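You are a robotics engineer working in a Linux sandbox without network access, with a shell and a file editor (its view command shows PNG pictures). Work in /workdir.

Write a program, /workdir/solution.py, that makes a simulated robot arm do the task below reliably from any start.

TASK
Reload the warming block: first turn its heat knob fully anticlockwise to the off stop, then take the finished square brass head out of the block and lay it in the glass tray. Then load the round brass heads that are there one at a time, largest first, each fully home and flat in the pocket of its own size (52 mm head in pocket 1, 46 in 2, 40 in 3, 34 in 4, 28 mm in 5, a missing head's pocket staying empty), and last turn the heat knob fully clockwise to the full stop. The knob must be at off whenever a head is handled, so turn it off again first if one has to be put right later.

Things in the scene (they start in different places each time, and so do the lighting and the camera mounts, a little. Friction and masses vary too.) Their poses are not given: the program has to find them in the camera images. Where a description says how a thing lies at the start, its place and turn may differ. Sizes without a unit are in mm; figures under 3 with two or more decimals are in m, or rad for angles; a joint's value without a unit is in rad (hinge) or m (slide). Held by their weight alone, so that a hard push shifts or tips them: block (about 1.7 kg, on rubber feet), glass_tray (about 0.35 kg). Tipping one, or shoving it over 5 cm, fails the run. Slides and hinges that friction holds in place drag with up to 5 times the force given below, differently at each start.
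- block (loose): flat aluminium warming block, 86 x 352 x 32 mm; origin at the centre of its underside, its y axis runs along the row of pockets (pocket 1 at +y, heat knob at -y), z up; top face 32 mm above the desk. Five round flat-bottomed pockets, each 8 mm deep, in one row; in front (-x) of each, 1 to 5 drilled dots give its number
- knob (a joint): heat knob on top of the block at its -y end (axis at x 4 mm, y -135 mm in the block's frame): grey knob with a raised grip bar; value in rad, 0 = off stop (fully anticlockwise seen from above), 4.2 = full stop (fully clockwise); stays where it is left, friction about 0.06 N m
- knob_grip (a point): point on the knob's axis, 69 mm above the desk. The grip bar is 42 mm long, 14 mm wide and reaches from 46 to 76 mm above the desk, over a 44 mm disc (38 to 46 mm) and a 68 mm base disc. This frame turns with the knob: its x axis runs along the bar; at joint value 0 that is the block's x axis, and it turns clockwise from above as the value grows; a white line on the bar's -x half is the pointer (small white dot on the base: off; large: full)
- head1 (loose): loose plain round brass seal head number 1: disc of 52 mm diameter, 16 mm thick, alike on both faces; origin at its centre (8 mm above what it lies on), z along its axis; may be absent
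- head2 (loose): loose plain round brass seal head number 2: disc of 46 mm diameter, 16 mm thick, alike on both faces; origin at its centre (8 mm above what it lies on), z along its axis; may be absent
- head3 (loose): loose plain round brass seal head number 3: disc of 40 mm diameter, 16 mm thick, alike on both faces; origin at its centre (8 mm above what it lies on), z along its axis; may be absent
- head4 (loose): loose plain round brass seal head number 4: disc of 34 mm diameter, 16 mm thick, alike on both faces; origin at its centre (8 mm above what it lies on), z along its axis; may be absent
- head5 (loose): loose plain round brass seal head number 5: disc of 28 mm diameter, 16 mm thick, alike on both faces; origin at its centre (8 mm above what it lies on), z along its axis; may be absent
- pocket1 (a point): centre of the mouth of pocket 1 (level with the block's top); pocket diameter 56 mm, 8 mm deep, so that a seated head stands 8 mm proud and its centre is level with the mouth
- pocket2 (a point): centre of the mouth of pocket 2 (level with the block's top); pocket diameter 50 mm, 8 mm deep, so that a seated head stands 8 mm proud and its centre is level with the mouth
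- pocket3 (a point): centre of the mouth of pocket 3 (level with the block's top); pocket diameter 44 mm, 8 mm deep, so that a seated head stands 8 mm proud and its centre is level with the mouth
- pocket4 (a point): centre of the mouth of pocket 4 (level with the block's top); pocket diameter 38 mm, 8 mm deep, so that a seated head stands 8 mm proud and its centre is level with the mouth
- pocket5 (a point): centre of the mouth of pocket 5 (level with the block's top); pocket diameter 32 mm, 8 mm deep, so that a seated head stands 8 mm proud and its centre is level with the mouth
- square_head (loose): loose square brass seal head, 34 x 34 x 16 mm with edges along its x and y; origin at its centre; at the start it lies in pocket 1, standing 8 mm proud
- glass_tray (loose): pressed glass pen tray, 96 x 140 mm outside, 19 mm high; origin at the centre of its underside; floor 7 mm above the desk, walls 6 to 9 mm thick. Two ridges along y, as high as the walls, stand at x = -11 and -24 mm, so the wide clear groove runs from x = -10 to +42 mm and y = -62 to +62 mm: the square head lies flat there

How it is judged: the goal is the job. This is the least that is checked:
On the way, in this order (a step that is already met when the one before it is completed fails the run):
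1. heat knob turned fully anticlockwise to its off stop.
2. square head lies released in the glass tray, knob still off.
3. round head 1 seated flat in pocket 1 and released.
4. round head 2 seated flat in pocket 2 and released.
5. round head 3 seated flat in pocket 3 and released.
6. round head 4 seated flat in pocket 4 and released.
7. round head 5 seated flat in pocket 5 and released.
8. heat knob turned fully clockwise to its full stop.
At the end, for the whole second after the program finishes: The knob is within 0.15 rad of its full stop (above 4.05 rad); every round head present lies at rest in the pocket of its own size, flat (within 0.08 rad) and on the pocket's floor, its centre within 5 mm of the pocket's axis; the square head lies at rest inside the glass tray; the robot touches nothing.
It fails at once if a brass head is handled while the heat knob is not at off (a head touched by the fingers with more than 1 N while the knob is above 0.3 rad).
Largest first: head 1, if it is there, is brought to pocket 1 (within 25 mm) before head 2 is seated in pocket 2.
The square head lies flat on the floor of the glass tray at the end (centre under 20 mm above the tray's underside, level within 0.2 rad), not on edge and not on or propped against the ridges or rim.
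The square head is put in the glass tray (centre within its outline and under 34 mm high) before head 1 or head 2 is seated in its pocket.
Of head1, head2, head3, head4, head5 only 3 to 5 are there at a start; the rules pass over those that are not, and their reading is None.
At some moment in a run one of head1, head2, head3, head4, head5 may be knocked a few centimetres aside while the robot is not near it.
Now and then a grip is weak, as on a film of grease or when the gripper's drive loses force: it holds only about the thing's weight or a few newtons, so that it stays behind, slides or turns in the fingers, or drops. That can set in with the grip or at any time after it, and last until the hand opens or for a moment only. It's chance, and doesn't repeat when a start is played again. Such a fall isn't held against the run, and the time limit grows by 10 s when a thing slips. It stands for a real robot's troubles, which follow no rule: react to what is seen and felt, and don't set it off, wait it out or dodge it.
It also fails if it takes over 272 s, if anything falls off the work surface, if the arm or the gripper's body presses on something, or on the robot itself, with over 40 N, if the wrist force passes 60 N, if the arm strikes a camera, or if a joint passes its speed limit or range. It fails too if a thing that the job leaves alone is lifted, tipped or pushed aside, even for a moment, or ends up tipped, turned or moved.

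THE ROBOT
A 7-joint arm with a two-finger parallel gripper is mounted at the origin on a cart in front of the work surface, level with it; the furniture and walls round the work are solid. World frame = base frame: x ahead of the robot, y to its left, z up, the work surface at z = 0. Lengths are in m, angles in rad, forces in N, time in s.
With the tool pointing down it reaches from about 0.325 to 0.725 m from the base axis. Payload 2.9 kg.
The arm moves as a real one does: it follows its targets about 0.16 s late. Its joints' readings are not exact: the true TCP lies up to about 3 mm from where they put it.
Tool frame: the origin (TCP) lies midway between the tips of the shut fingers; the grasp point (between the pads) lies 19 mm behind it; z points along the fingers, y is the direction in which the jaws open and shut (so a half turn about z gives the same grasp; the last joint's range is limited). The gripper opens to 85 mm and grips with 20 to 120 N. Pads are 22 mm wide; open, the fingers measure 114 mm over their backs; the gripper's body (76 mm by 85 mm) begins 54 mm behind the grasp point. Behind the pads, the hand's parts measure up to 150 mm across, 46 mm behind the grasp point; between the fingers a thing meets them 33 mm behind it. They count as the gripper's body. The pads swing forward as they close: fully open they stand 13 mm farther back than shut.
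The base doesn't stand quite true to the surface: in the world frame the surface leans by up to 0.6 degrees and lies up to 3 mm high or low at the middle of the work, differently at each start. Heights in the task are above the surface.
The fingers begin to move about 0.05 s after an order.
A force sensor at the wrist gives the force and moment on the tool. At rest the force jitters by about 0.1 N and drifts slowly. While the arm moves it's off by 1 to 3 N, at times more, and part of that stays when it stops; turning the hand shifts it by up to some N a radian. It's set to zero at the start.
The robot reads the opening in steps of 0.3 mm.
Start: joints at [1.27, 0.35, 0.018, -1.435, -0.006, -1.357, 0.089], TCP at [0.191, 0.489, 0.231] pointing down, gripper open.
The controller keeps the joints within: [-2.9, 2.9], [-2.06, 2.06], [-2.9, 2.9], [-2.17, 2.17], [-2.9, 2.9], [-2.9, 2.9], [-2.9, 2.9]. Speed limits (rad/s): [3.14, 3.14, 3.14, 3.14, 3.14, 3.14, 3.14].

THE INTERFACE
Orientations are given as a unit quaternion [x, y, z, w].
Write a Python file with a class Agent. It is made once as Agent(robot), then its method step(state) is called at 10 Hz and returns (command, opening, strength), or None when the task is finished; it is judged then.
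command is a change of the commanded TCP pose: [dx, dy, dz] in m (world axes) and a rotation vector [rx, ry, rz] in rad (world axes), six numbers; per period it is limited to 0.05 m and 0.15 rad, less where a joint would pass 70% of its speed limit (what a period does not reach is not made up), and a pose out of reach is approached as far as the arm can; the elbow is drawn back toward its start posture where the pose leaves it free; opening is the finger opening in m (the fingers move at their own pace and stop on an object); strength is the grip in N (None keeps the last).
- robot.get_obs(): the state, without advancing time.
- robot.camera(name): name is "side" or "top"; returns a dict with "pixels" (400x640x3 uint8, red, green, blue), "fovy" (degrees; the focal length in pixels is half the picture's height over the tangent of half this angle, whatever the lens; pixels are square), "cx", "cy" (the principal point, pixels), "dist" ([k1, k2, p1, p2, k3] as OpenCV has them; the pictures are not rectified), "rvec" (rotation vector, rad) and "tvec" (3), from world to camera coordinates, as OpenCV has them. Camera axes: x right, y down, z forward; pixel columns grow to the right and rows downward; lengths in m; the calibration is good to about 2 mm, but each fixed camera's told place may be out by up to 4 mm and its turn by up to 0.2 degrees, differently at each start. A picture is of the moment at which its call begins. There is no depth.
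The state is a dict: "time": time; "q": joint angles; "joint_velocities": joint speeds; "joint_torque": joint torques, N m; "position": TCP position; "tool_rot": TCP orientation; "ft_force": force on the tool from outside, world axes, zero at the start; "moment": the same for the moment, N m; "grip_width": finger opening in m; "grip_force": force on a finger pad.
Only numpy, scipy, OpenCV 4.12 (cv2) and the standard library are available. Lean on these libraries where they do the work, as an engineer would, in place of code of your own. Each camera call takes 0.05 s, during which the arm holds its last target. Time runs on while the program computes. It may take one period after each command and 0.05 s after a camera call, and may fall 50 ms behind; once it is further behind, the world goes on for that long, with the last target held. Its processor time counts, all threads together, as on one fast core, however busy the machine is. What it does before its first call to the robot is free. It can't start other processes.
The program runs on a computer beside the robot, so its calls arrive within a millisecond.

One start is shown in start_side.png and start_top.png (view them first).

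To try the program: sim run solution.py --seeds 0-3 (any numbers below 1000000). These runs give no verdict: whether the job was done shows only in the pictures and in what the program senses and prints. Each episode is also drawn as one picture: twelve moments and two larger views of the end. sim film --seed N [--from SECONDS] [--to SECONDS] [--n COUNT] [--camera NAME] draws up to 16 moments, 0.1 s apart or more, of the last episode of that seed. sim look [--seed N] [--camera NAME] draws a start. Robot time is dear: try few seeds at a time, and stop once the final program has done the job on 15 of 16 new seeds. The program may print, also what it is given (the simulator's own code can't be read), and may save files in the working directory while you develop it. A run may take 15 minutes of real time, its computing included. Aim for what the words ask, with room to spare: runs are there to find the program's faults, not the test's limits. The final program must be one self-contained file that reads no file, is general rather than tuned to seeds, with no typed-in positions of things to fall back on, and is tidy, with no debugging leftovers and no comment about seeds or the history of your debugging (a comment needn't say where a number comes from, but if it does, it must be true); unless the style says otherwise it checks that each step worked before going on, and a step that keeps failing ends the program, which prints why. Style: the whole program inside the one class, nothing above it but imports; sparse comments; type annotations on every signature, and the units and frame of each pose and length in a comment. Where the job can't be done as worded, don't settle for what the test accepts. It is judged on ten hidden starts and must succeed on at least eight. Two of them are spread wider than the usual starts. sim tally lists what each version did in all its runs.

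View /workdir/start_side.png

View /workdir/start_top.png

```bash
cd /workdir; ls -la; sim --help; sim run --help; sim look --help; sim film --help; python3 -c "import sys,cv2,scipy,numpy;print(sys.version,cv2.__version__,scipy.__version__,numpy.__version__)"; nproc
```

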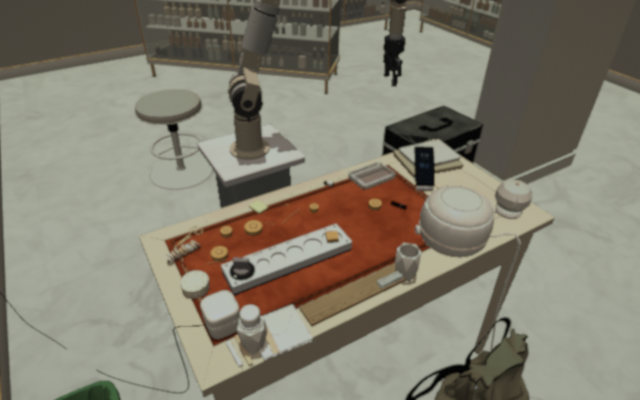

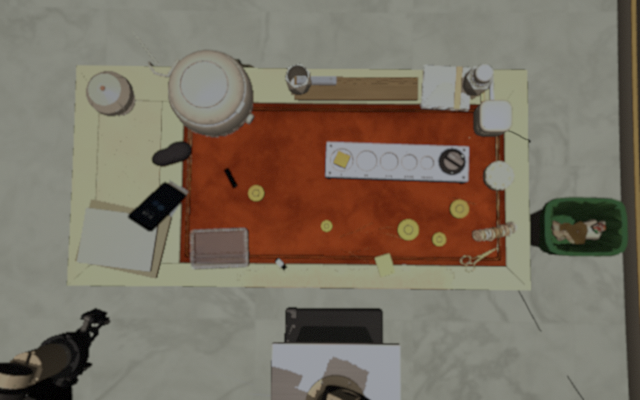

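```text
total 556
drwxr-xr-x  3 agent agent   4096 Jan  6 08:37 .
drwxr-xr-x 23 root  root    4096 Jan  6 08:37 ..
drwxr-xr-x  2 agent agent   4096 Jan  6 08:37 pics
-rw-r--r--  1 agent agent 269054 Jan  1  1970 start_side.png
-rw-r--r--  1 agent agent 283884 Jan  1  1970 start_top.png
usage: sim [-h] {run,look,film,tally} ...

positional arguments:
  {run,look,film,tally}

options:
  -h, --help            show this help message and exit
usage: sim run [-h] [--seeds SEEDS] [--film] program

positional arguments:
  program

options:
  -h, --help     show this help message and exit
  --seeds SEEDS
  --film
usage: sim look [-h] [--seed SEED] [--camera CAMERA]

options:
  -h, --help       show this help message and exit
  --seed SEED
  --camera CAMERA
usage: sim film [-h] [--seed SEED] [--from START] [--to STOP] [--n N]
                [--camera CAMERA]

options:
  -h, --help       show this help message and exit
  --seed SEED
  --from START
  --to STOP
  --n N
  --camera CAMERA
3.13.15 (main, Aug  5 2026, 12:25:43) [GCC 15.3.0] 4.12.0 1.16.1 2.3.5
4
```

```bash
cd /workdir; for s in 0 1 2 3 4 5; do sim look --seed $s --camera top; done; sim look --seed 0; ls pics; sim tally
```

```text
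picture: /workdir/pics/look_1.png
picture: /workdir/pics/look_2.png
picture: /workdir/pics/look_3.png
picture: /workdir/pics/look_4.png
picture: /workdir/pics/look_5.png
picture: /workdir/pics/look_6.png
picture: /workdir/pics/look_7.png
look_1.png
look_2.png
look_3.png
look_4.png
look_5.png
look_6.png
look_7.png
no runs yet
```

```bash
cd /workdir; python3 -c "
import cv2,numpy as np
ims=[cv2.imread(f'pics/look_{i}.png') for i in range(1,8)]
print([i.shape for i in ims])
cv2.imwrite('m.png',np.vstack([np.hstack(ims[i:i+2]) for i in (0,2,4)]))
"
```

View /workdir/m.png

```text
[(400, 640, 3), (400, 640, 3), (400, 640, 3), (400, 640, 3), (400, 640, 3), (400, 640, 3), (400, 640, 3)]
```

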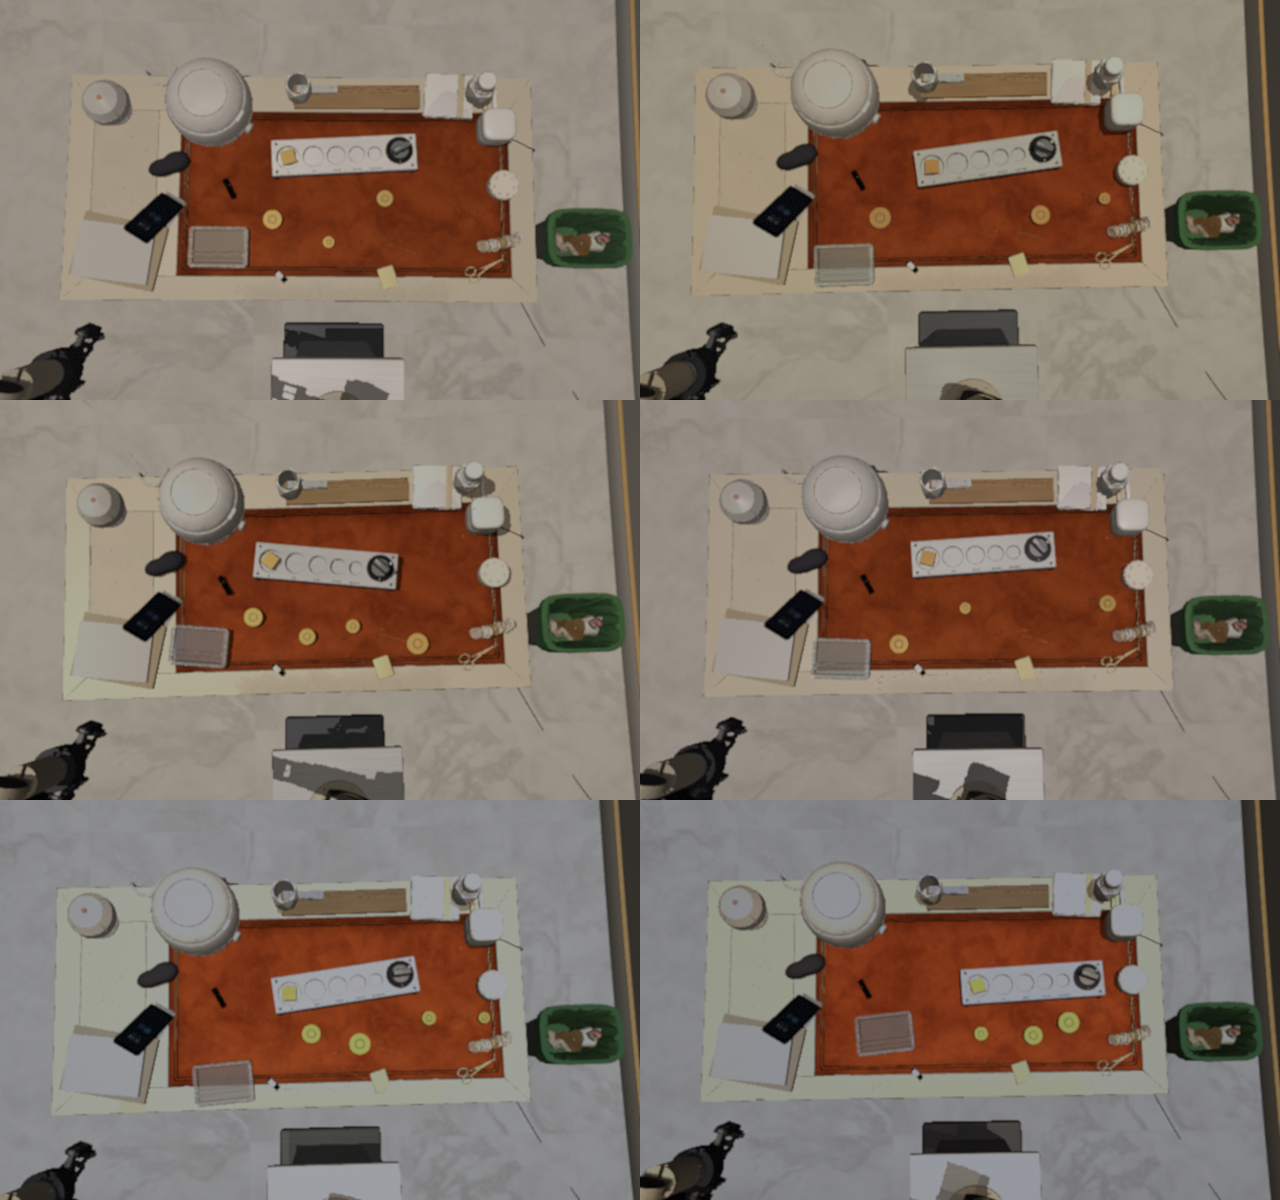

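```bash
cd /workdir; mkdir -p data; cat > cap.py <<'E'
import numpy as np, pickle, time, os
class Agent:
    def __init__(s, robot): s.r=robot
    def step(s, st):
        d={'st':st,'top':[s.r.camera('top') for _ in range(3)],'side':[s.r.camera('side') for _ in range(3)]}
        n=len(os.listdir('/workdir/data'))
        pickle.dump(d,open(f'/workdir/data/c{time.time_ns()}.pkl','wb'))
        print(st); 
        for c in ('top','side'): print({k:v for k,v in d[c][0].items() if k!='pixels'})
        return None
E
time sim run cap.py --seeds 0-1; ls data pics
```

```text
seed 0: ran (1.6 s)
  peaks (forces smoothed over 0.04 s; joint_speed as a share of its limit): {'wrist_N': 0.01, 'joint_speed': 0.0}
  printed:
    {'time': 0.0, 'q': array([ 1.26715413e+00,  3.54677090e-01,  2.22579404e-02, -1.43475807e+00,
           -1.09713786e-03, -1.35562597e+00,  9.07941939e-02]), 'joint_velocities': array([-1.30464549e-03, -2.82425060e-04, -6.57330458e-04,  1.05856438e-03,
            6.33225973e-04,  8.07986258e-04,  3.49397688e-05]), 'joint_torque': array([-3.93159083e-01, -2.34721924e+01, -1.51676813e+00,  1.72050137e+01,
           -1.15401871e+00, -5.31522347e-02,  1.49860575e-02]), 'position': array([0.18879233, 0.49047023, 0.22819725]), 'tool_rot': array([ 0.82603297,  0.56360942, -0.00342415, -0.00149156]), 'ft_force': array([0., 0., 0.]), 'moment': array([-0.00348258, -0.00225266, -0.00523835]), 'grip_force': 0.0, 'grip_width': 0.085536}
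    {'fovy': 39.36633739407573, 'cx': 326.5788349375326, 'cy': 208.08597382102653, 'dist': array([0.06242987, 0.        , 0.        , 0.        , 0.        ]), 'rvec': array([ 2.17001652, -2.16157527,  0.10944718]), 'tvec': array([0.02675584, 0.51309818, 1.33445595])}
    {'fovy': 47.898619228397905, 'cx': 314.87431825709666, 'cy': 197.0803161323646, 'dist': array([-0.03447219,  0.        ,  0.        ,  0.        ,  0.        ]), 'rvec': array([ 2.01293443,  1.12046039, -0.55181623]), 'tvec': array([-0.25414488, -0.195551  ,  1.68008649])}
seed 1: ran (1.6 s)
  peaks (forces smoothed over 0.04 s; joint_speed as a share of its limit): {'wrist_N': 0.99, 'joint_speed': 0.0}
  printed:
    {'time': 0.0, 'q': array([ 1.27409869e+00,  3.54873480e-01,  2.23254679e-02, -1.44145287e+00,
           -1.08248211e-03, -1.35591138e+00,  9.06864118e-02]), 'joint_velocities': array([-3.02335663e-03, -1.99286326e-03, -1.06181335e-03,  9.73716658e-04,
           -8.21702967e-05,  1.02416294e-03,  4.55866152e-04]), 'joint_torque': array([-2.25182476e-01, -2.30906562e+01, -1.58181536e+00,  1.22805664e+01,
           -1.11822796e+00, -1.30437508e-02,  1.47565321e-02]), 'position': array([0.18457973, 0.48914441, 0.22559023]), 'tool_rot': array([ 8.24004589e-01,  5.66548603e-01, -6.20356788e-03,  7.95645791e-04]), 'ft_force': array([0., 0., 0.]), 'moment': array([ 0.00516926, -0.01182702,  0.00349914]), 'grip_force': 0.0, 'grip_width': 0.085536}
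    {'fovy': 39.36633739407573, 'cx': 326.5788349375326, 'cy': 208.08597382102653, 'dist': array([0.06242987, 0.        , 0.        , 0.        , 0.        ]), 'rvec': array([ 2.16759286, -2.20922581,  0.08724645]), 'tvec': array([0.01797428, 0.48157401, 1.34508026])}
    {'fovy': 47.898619228397905, 'cx': 314.87431825709666, 'cy': 197.0803161323646, 'dist': array([-0.03447219,  0.        ,  0.        ,  0.        ,  0.        ]), 'rvec': array([ 2.01820034,  1.14977148, -0.55973712]), 'tvec': array([-0.24097159, -0.22231424,  1.70429534])}
2 run
data:
c1799225045223314915.pkl
c1799225045271307261.pkl

pics:
look_1.png
look_2.png
look_3.png
look_4.png
look_5.png
look_6.png
look_7.png

real	0m3.793s
user	0m0.022s
sys	0m0.004s
```

```bash
cd /workdir; rm data/*; for s in $(seq 0 23); do sim run cap.py --seeds $s >/dev/null; mv data/c*.pkl data/s$s.pkl; done; ls data; sim tally
cat > vt.py <<'E'
import pickle,cv2,numpy as np
def load(s): return pickle.load(open(f'data/s{s}.pkl','rb'))
def K(c):
    f=200/np.tan(np.radians(c['fovy'])/2); return np.array([[f,0,c['cx']],[0,f,c['cy']],[0,0,1]])
def proj(c,P):
    return cv2.projectPoints(np.asarray(P,float).reshape(-1,3),c['rvec'],c['tvec'],K(c),c['dist'])[0].reshape(-1,2)
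def ortho(c,z,x0=.2,x1=.75,y0=-.5,y1=.45,r=.001,img=None):
    xs=np.arange(x1,x0,-r); ys=np.arange(y1,y0,-r)
    X,Y=np.meshgrid(xs,ys,indexing='ij')
    uv=proj(c,np.stack([X,Y,X*0+z],-1)).reshape(*X.shape,2).astype(np.float32)
    return cv2.remap(c['pixels'] if img is None else img,uv[...,0],uv[...,1],cv2.INTER_CUBIC)
E
python3 -c "
from vt import *
d=load(2)
a=np.vstack([ortho(d[k][0],.016,r=.0007) for k in ('top','side')])
cv2.imwrite('m.png',a[...,::-1])
print(np.std(d['top'][0]['pixels'].astype(float)-d['top'][1]['pixels']))
ims=[cv2.resize(ortho(load(s)['top'][0],.016,r=.002),None,fx=1,fy=1) for s in range(24)]
cv2.imwrite('m2.png',np.vstack([np.hstack(ims[i:i+4]) for i in range(0,24,4)])[...,::-1])
"
```

View /workdir/m.png

View /workdir/m2.png

```text
s0.pkl
s1.pkl
s10.pkl
s11.pkl
s12.pkl
s13.pkl
s14.pkl
s15.pkl
s16.pkl
s17.pkl
s18.pkl
s19.pkl
s2.pkl
s20.pkl
s21.pkl
s22.pkl
s23.pkl
s3.pkl
s4.pkl
s5.pkl
s6.pkl
s7.pkl
s8.pkl
s9.pkl
version 1, cap.py: 26 runs, on seeds 0-23; peak wrist force 1 N, highest fall 0 mm
The program as it stands hasn't run.
1.0990585459807034
```

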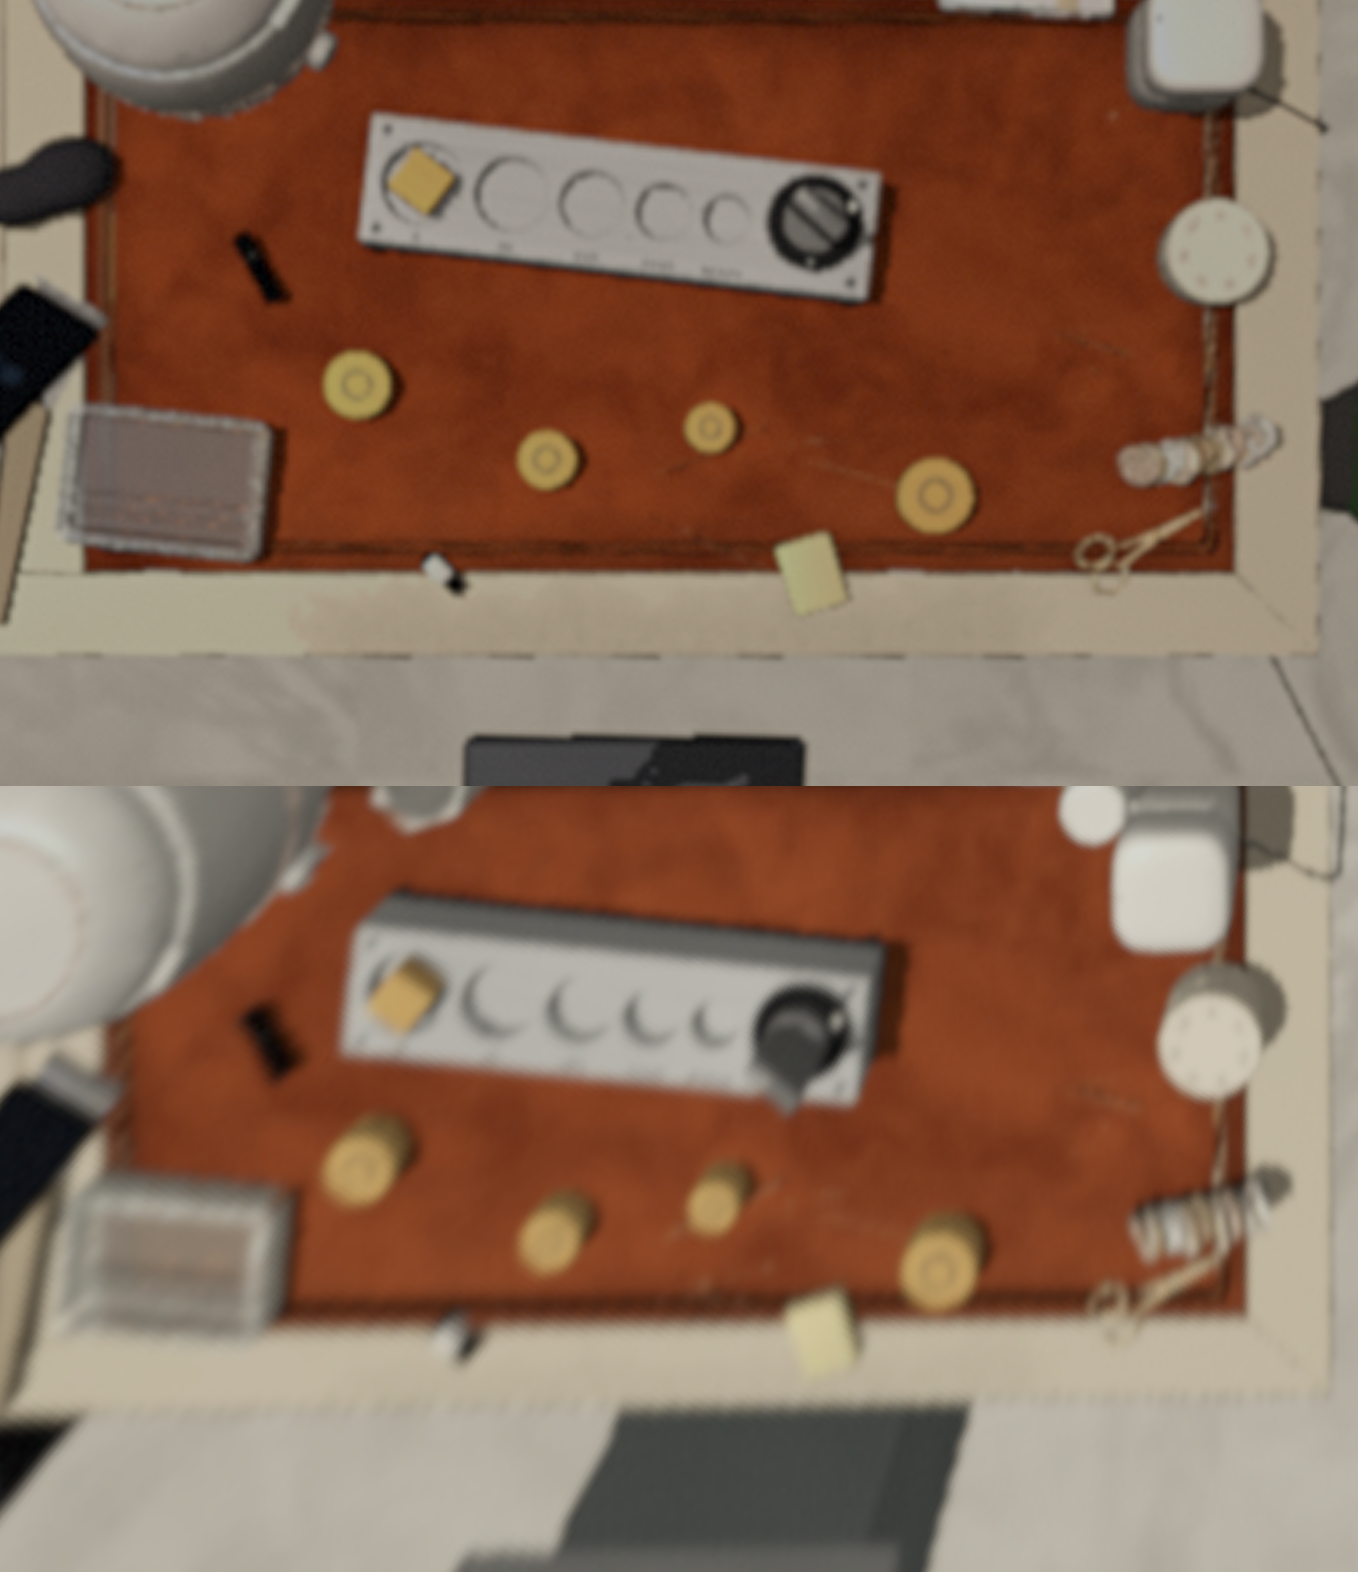

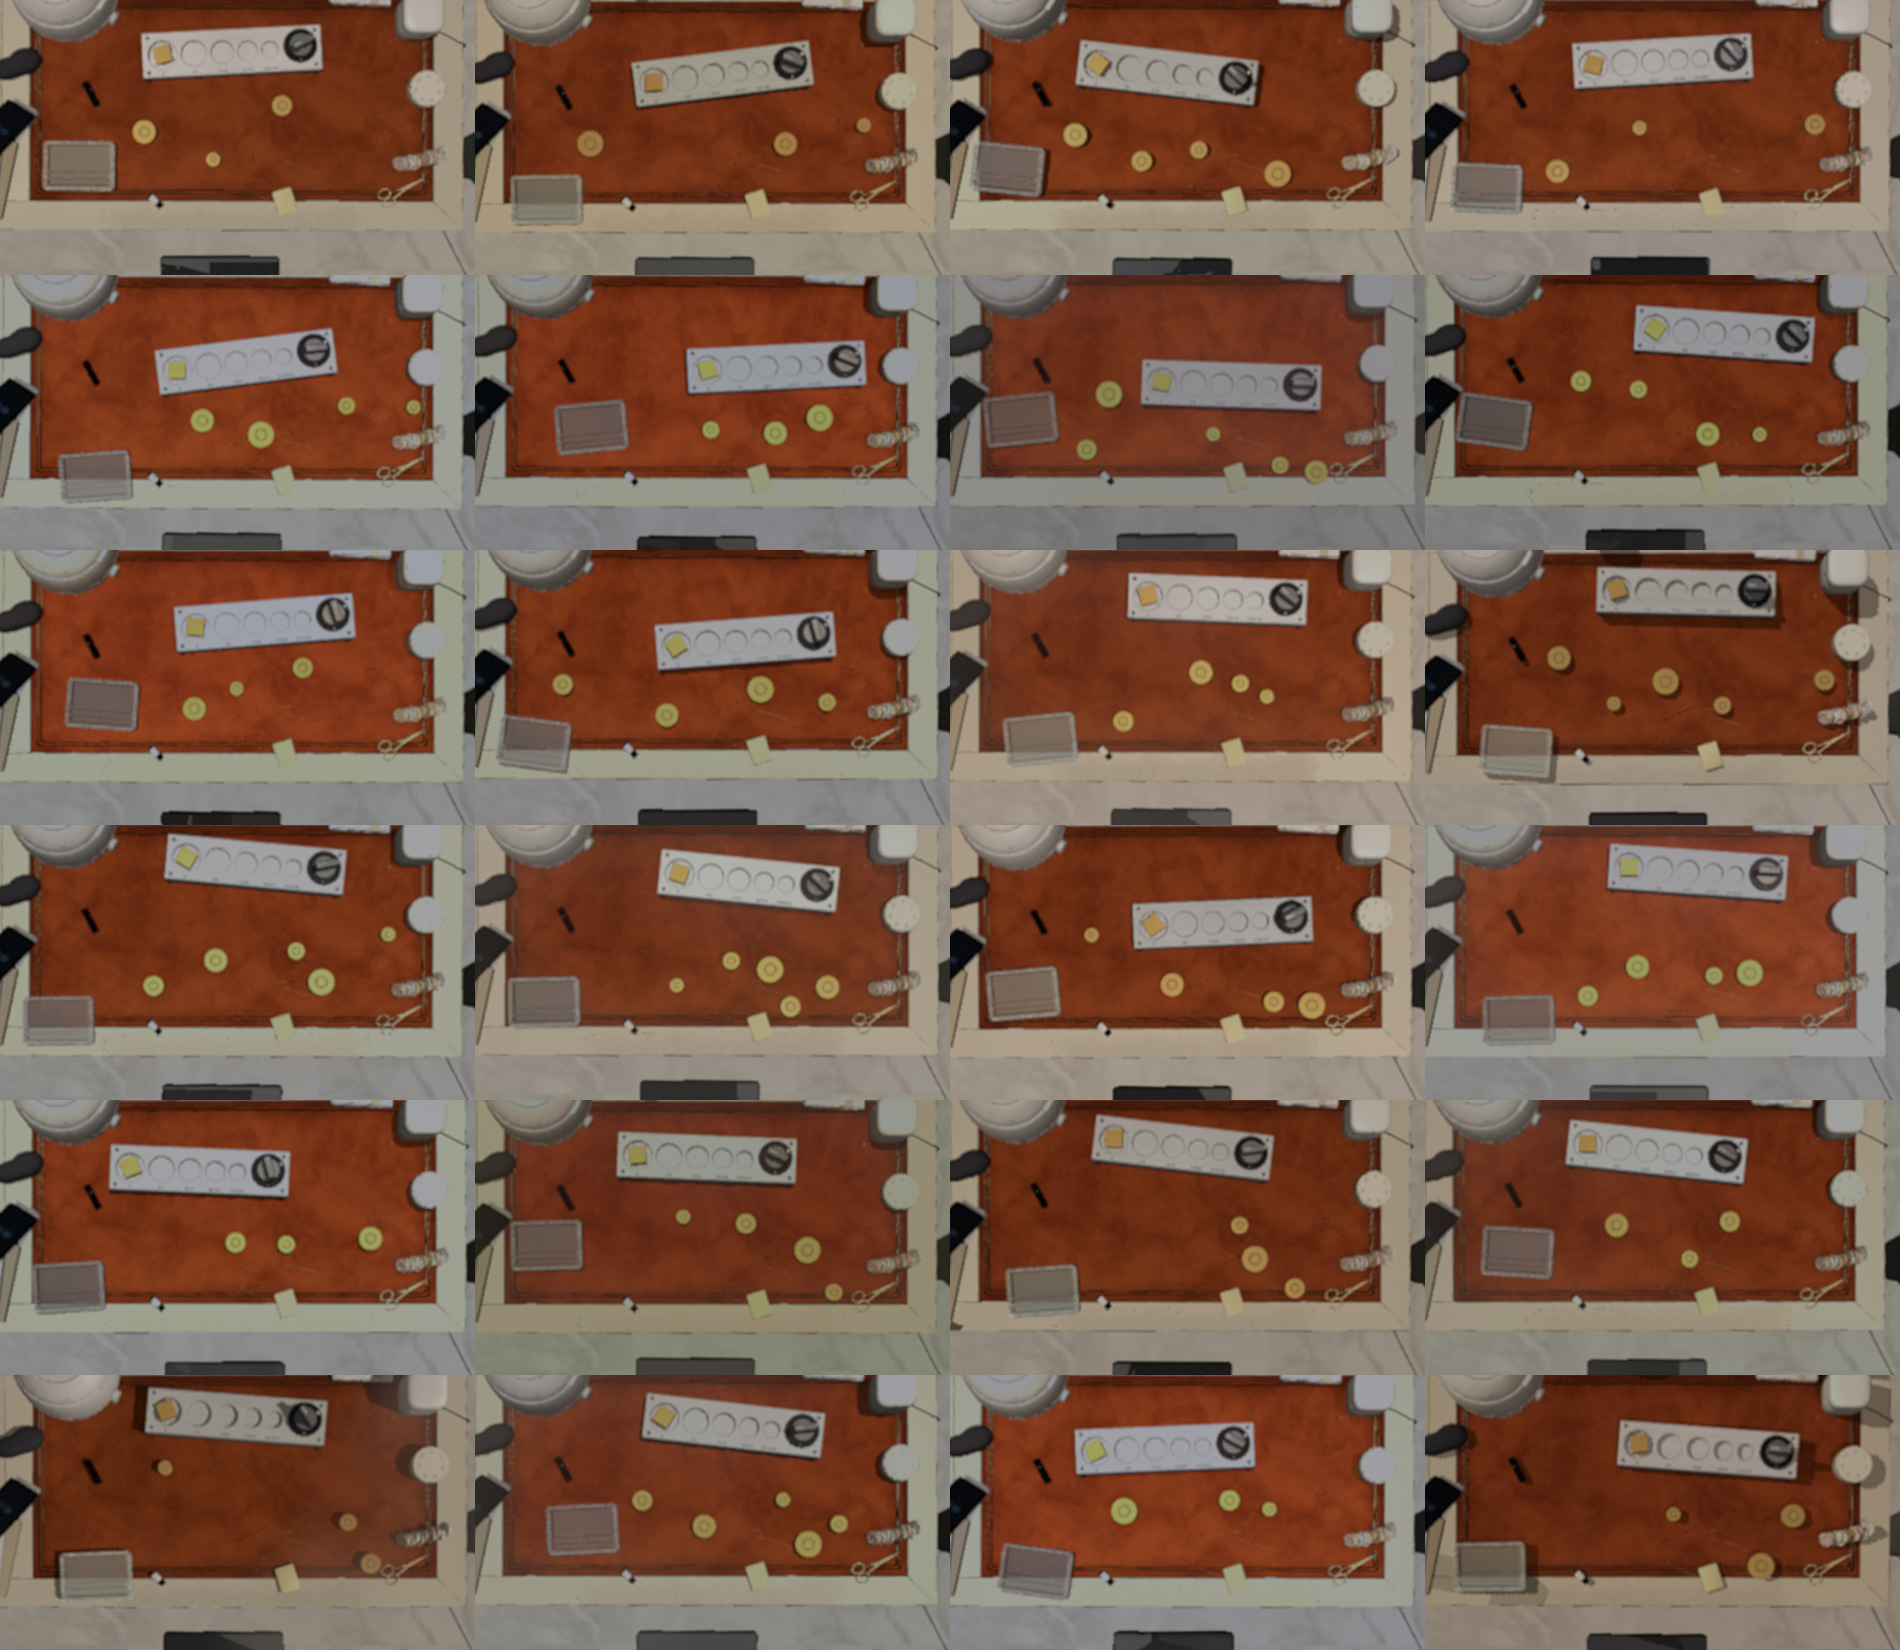

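```bash
cd /workdir; cat >> vt.py <<'E'
def plane(c,z,pose,hx,hy,r,img=None):
    x,y,a=pose; R=cv2.Rodrigues(c['rvec'])[0]
    ex=np.array([np.cos(a),np.sin(a),0]); ey=np.array([-np.sin(a),np.cos(a),0])
    nx,ny=int(round(hx/r)),int(round(hy/r))
    o=np.array([x,y,z])+nx*r*ex+ny*r*ey
    H=np.column_stack([R@(-ey*r),R@(-ex*r),R@o+c['tvec']])
    m1,m2=cv2.initUndistortRectifyMap(K(c),c['dist'],np.linalg.inv(H),np.eye(3),(2*ny+1,2*nx+1),cv2.CV_32FC1)
    return cv2.remap(c['pixels'] if img is None else img,m1,m2,cv2.INTER_CUBIC)
E
cat > v1.py <<'E'
from vt import *
from scipy.optimize import least_squares
from scipy.ndimage import map_coordinates
def avg(d,k):
    c=dict(d[k][0]); c['pixels']=np.mean([i['pixels'] for i in d[k]],0).astype(np.float32); return c
def block(c):
    im=plane(c,.032,(.5,0,0),.3,.5,.002)
    m=(im[...,2]>.6*im[...,0])&(im[...,2]>60)
    n,l,st,ce=cv2.connectedComponentsWithStats(m.astype(np.uint8))
    best=None
    for i in range(1,n):
        (u,v),(w,h),a=cv2.minAreaRect(np.argwhere(l==i)[:,::-1].astype(np.float32))
        if w<h: w,h,a=h,w,a-90
        e=abs(w-176)+abs(h-43)
        if best is None or e<best[0]: best=(e,np.array([.8-v*.002,.5-u*.002,-np.radians(a)]))
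    p=best[1]
    for _ in range(3):
        im=plane(c,.032,p,.06,.19,.0005)[...,2]
        def edge(prof,c0):
            g=np.abs(np.gradient(prof))[c0-12:c0+13]; g=np.maximum(g-.4*g.max(),0); return c0-12+(g*np.arange(25)).sum()/g.sum()
        ys=np.arange(-130,131,20)
        e=np.array([[edge(im[:,380-2*y-20:380-2*y+20].mean(1),k) for k in (34,206)] for y in ys if y>-100])
        xs=(120-e.mean(1))*.5
        k,b=np.polyfit(ys[ys>-100],xs,1)
        ee=[edge(np.r_[im[44:70],im[170:196]].mean(0),k) for k in (28,732)]
        dy=(380-np.mean(ee))*.5
        a=p[2]; p=p+[(b*np.cos(a)-dy*np.sin(a))/1e3,(b*np.sin(a)+dy*np.cos(a))/1e3,-k]
    return p,np.diff(e).mean()*.5,np.diff(ee)[0]*.5
if __name__=='__main__':
    A=[];Kn=[];P={}
    for s in range(24):
        d=load(s);c=avg(d,'top');p,w,l=block(c);P[s]=p
        R=cv2.Rodrigues(c['rvec'])[0];R2=cv2.Rodrigues(d['side'][0]['rvec'])[0]
        print(s,p.round(4),round(w,1),round(l,1),(-R.T@c['tvec']).round(3),(-R2.T@d['side'][0]['tvec']).round(3))
        A.append(plane(c,.032,p,.05,.19,.00025))
        k=p[:2]+np.array([[np.cos(p[2]),-np.sin(p[2])],[np.sin(p[2]),np.cos(p[2])]])@[.004,-.135]
        Kn.append(plane(c,.076,(*k,p[2]),.045,.045,.0004)*1.6)
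    pickle.dump(P,open('P.pkl','wb'))
    a=np.mean(A,0); np.save('blk.npy',a)
    cv2.imwrite('m.png',np.vstack([a*1.4,A[11]*1.4])[...,::-1])
    cv2.imwrite('m2.png',np.vstack([np.hstack(Kn[i:i+6]) for i in range(0,24,6)])[...,::-1])
E
python3 v1.py
```

View /workdir/m.png

View /workdir/m2.png

```text
0 [ 0.6447 -0.0124  0.0504] 90.6 356.0 [0.371 0.023 1.381] [ 1.361 -0.527  0.891]
1 [ 0.6008 -0.0439  0.1246] 89.6 354.2 [0.384 0.02  1.376] [ 1.386 -0.517  0.907]
2 [ 0.6027  0.0166 -0.1172] 90.1 355.6 [0.355 0.003 1.401] [ 1.382 -0.53   0.907]
3 [ 0.6261 -0.024   0.0575] 90.3 355.3 [0.359 0.008 1.393] [ 1.352 -0.529  0.91 ]
4 [ 0.5756 -0.0405  0.1264] 89.8 354.8 [0.383 0.02  1.376] [ 1.373 -0.513  0.914]
5 [ 0.5646 -0.1501  0.0475] 89.6 353.8 [0.348 0.007 1.401] [ 1.391 -0.535  0.894]
6 [ 0.5294 -0.1107 -0.0337] 89.4 356.0 [ 0.367 -0.003  1.405] [ 1.371 -0.531  0.91 ]
7 [ 0.63   -0.1454 -0.0698] 90.3 355.5 [0.368 0.018 1.372] [ 1.359 -0.55   0.886]
8 [ 0.6032 -0.0772  0.0794] 90.0 355.4 [0.352 0.027 1.392] [ 1.393 -0.512  0.904]
9 [ 0.5669 -0.0889  0.0763] 90.1 355.2 [0.354 0.018 1.398] [ 1.386 -0.539  0.895]
10 [ 0.6497 -0.083  -0.0403] 90.0 354.7 [0.37  0.011 1.408] [ 1.382 -0.507  0.884]
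11 [ 0.6639 -0.0702 -0.0242] 90.0 353.9 [0.345 0.022 1.369] [ 1.362 -0.522  0.897]
12 [ 0.6686 -0.0593 -0.0926] 90.6 355.8 [0.345 0.017 1.405] [ 1.379 -0.531  0.92 ]
13 [ 0.6369 -0.095  -0.1026] 89.9 355.4 [0.38  0.    1.381] [ 1.393 -0.542  0.888]
14 [ 0.5532 -0.0932  0.0424] 90.5 355.5 [0.342 0.018 1.371] [ 1.39  -0.505  0.902]
15 [ 0.6534 -0.0936 -0.0698] 88.9 353.4 [ 0.348 -0.007  1.368] [ 1.392 -0.547  0.904]
16 [ 0.6071  0.0513 -0.0418] 90.5 355.7 [0.349 0.02  1.406] [ 1.396 -0.527  0.912]
17 [ 0.6324 -0.0123 -0.04  ] 89.4 354.3 [0.367 0.015 1.371] [ 1.371 -0.55   0.908]
18 [ 0.6522 -0.0143 -0.1184] 90.2 354.5 [0.331 0.005 1.4  ] [ 1.359 -0.527  0.933]
19 [ 0.6441 -0.0124 -0.1089] 90.0 354.5 [3.440e-01 1.000e-03 1.401e+00] [ 1.363 -0.513  0.897]
20 [ 0.664  -0.0209 -0.0765] 91.2 356.5 [0.37  0.034 1.397] [ 1.374 -0.531  0.933]
21 [ 0.6471 -0.0656 -0.1155] 89.5 356.1 [0.383 0.014 1.41 ] [ 1.389 -0.506  0.879]
22 [0.6017 0.0212 0.04  ] 90.1 355.1 [0.381 0.016 1.407] [ 1.372 -0.538  0.895]
23 [ 0.5989 -0.1138 -0.0761] 90.9 356.6 [0.35  0.028 1.404] [ 1.371 -0.519  0.909]
[ WARN:0@1.339] global loadsave.cpp:1063 imwrite_ Unsupported depth image for selected encoder is fallbacked to CV_8U.
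```

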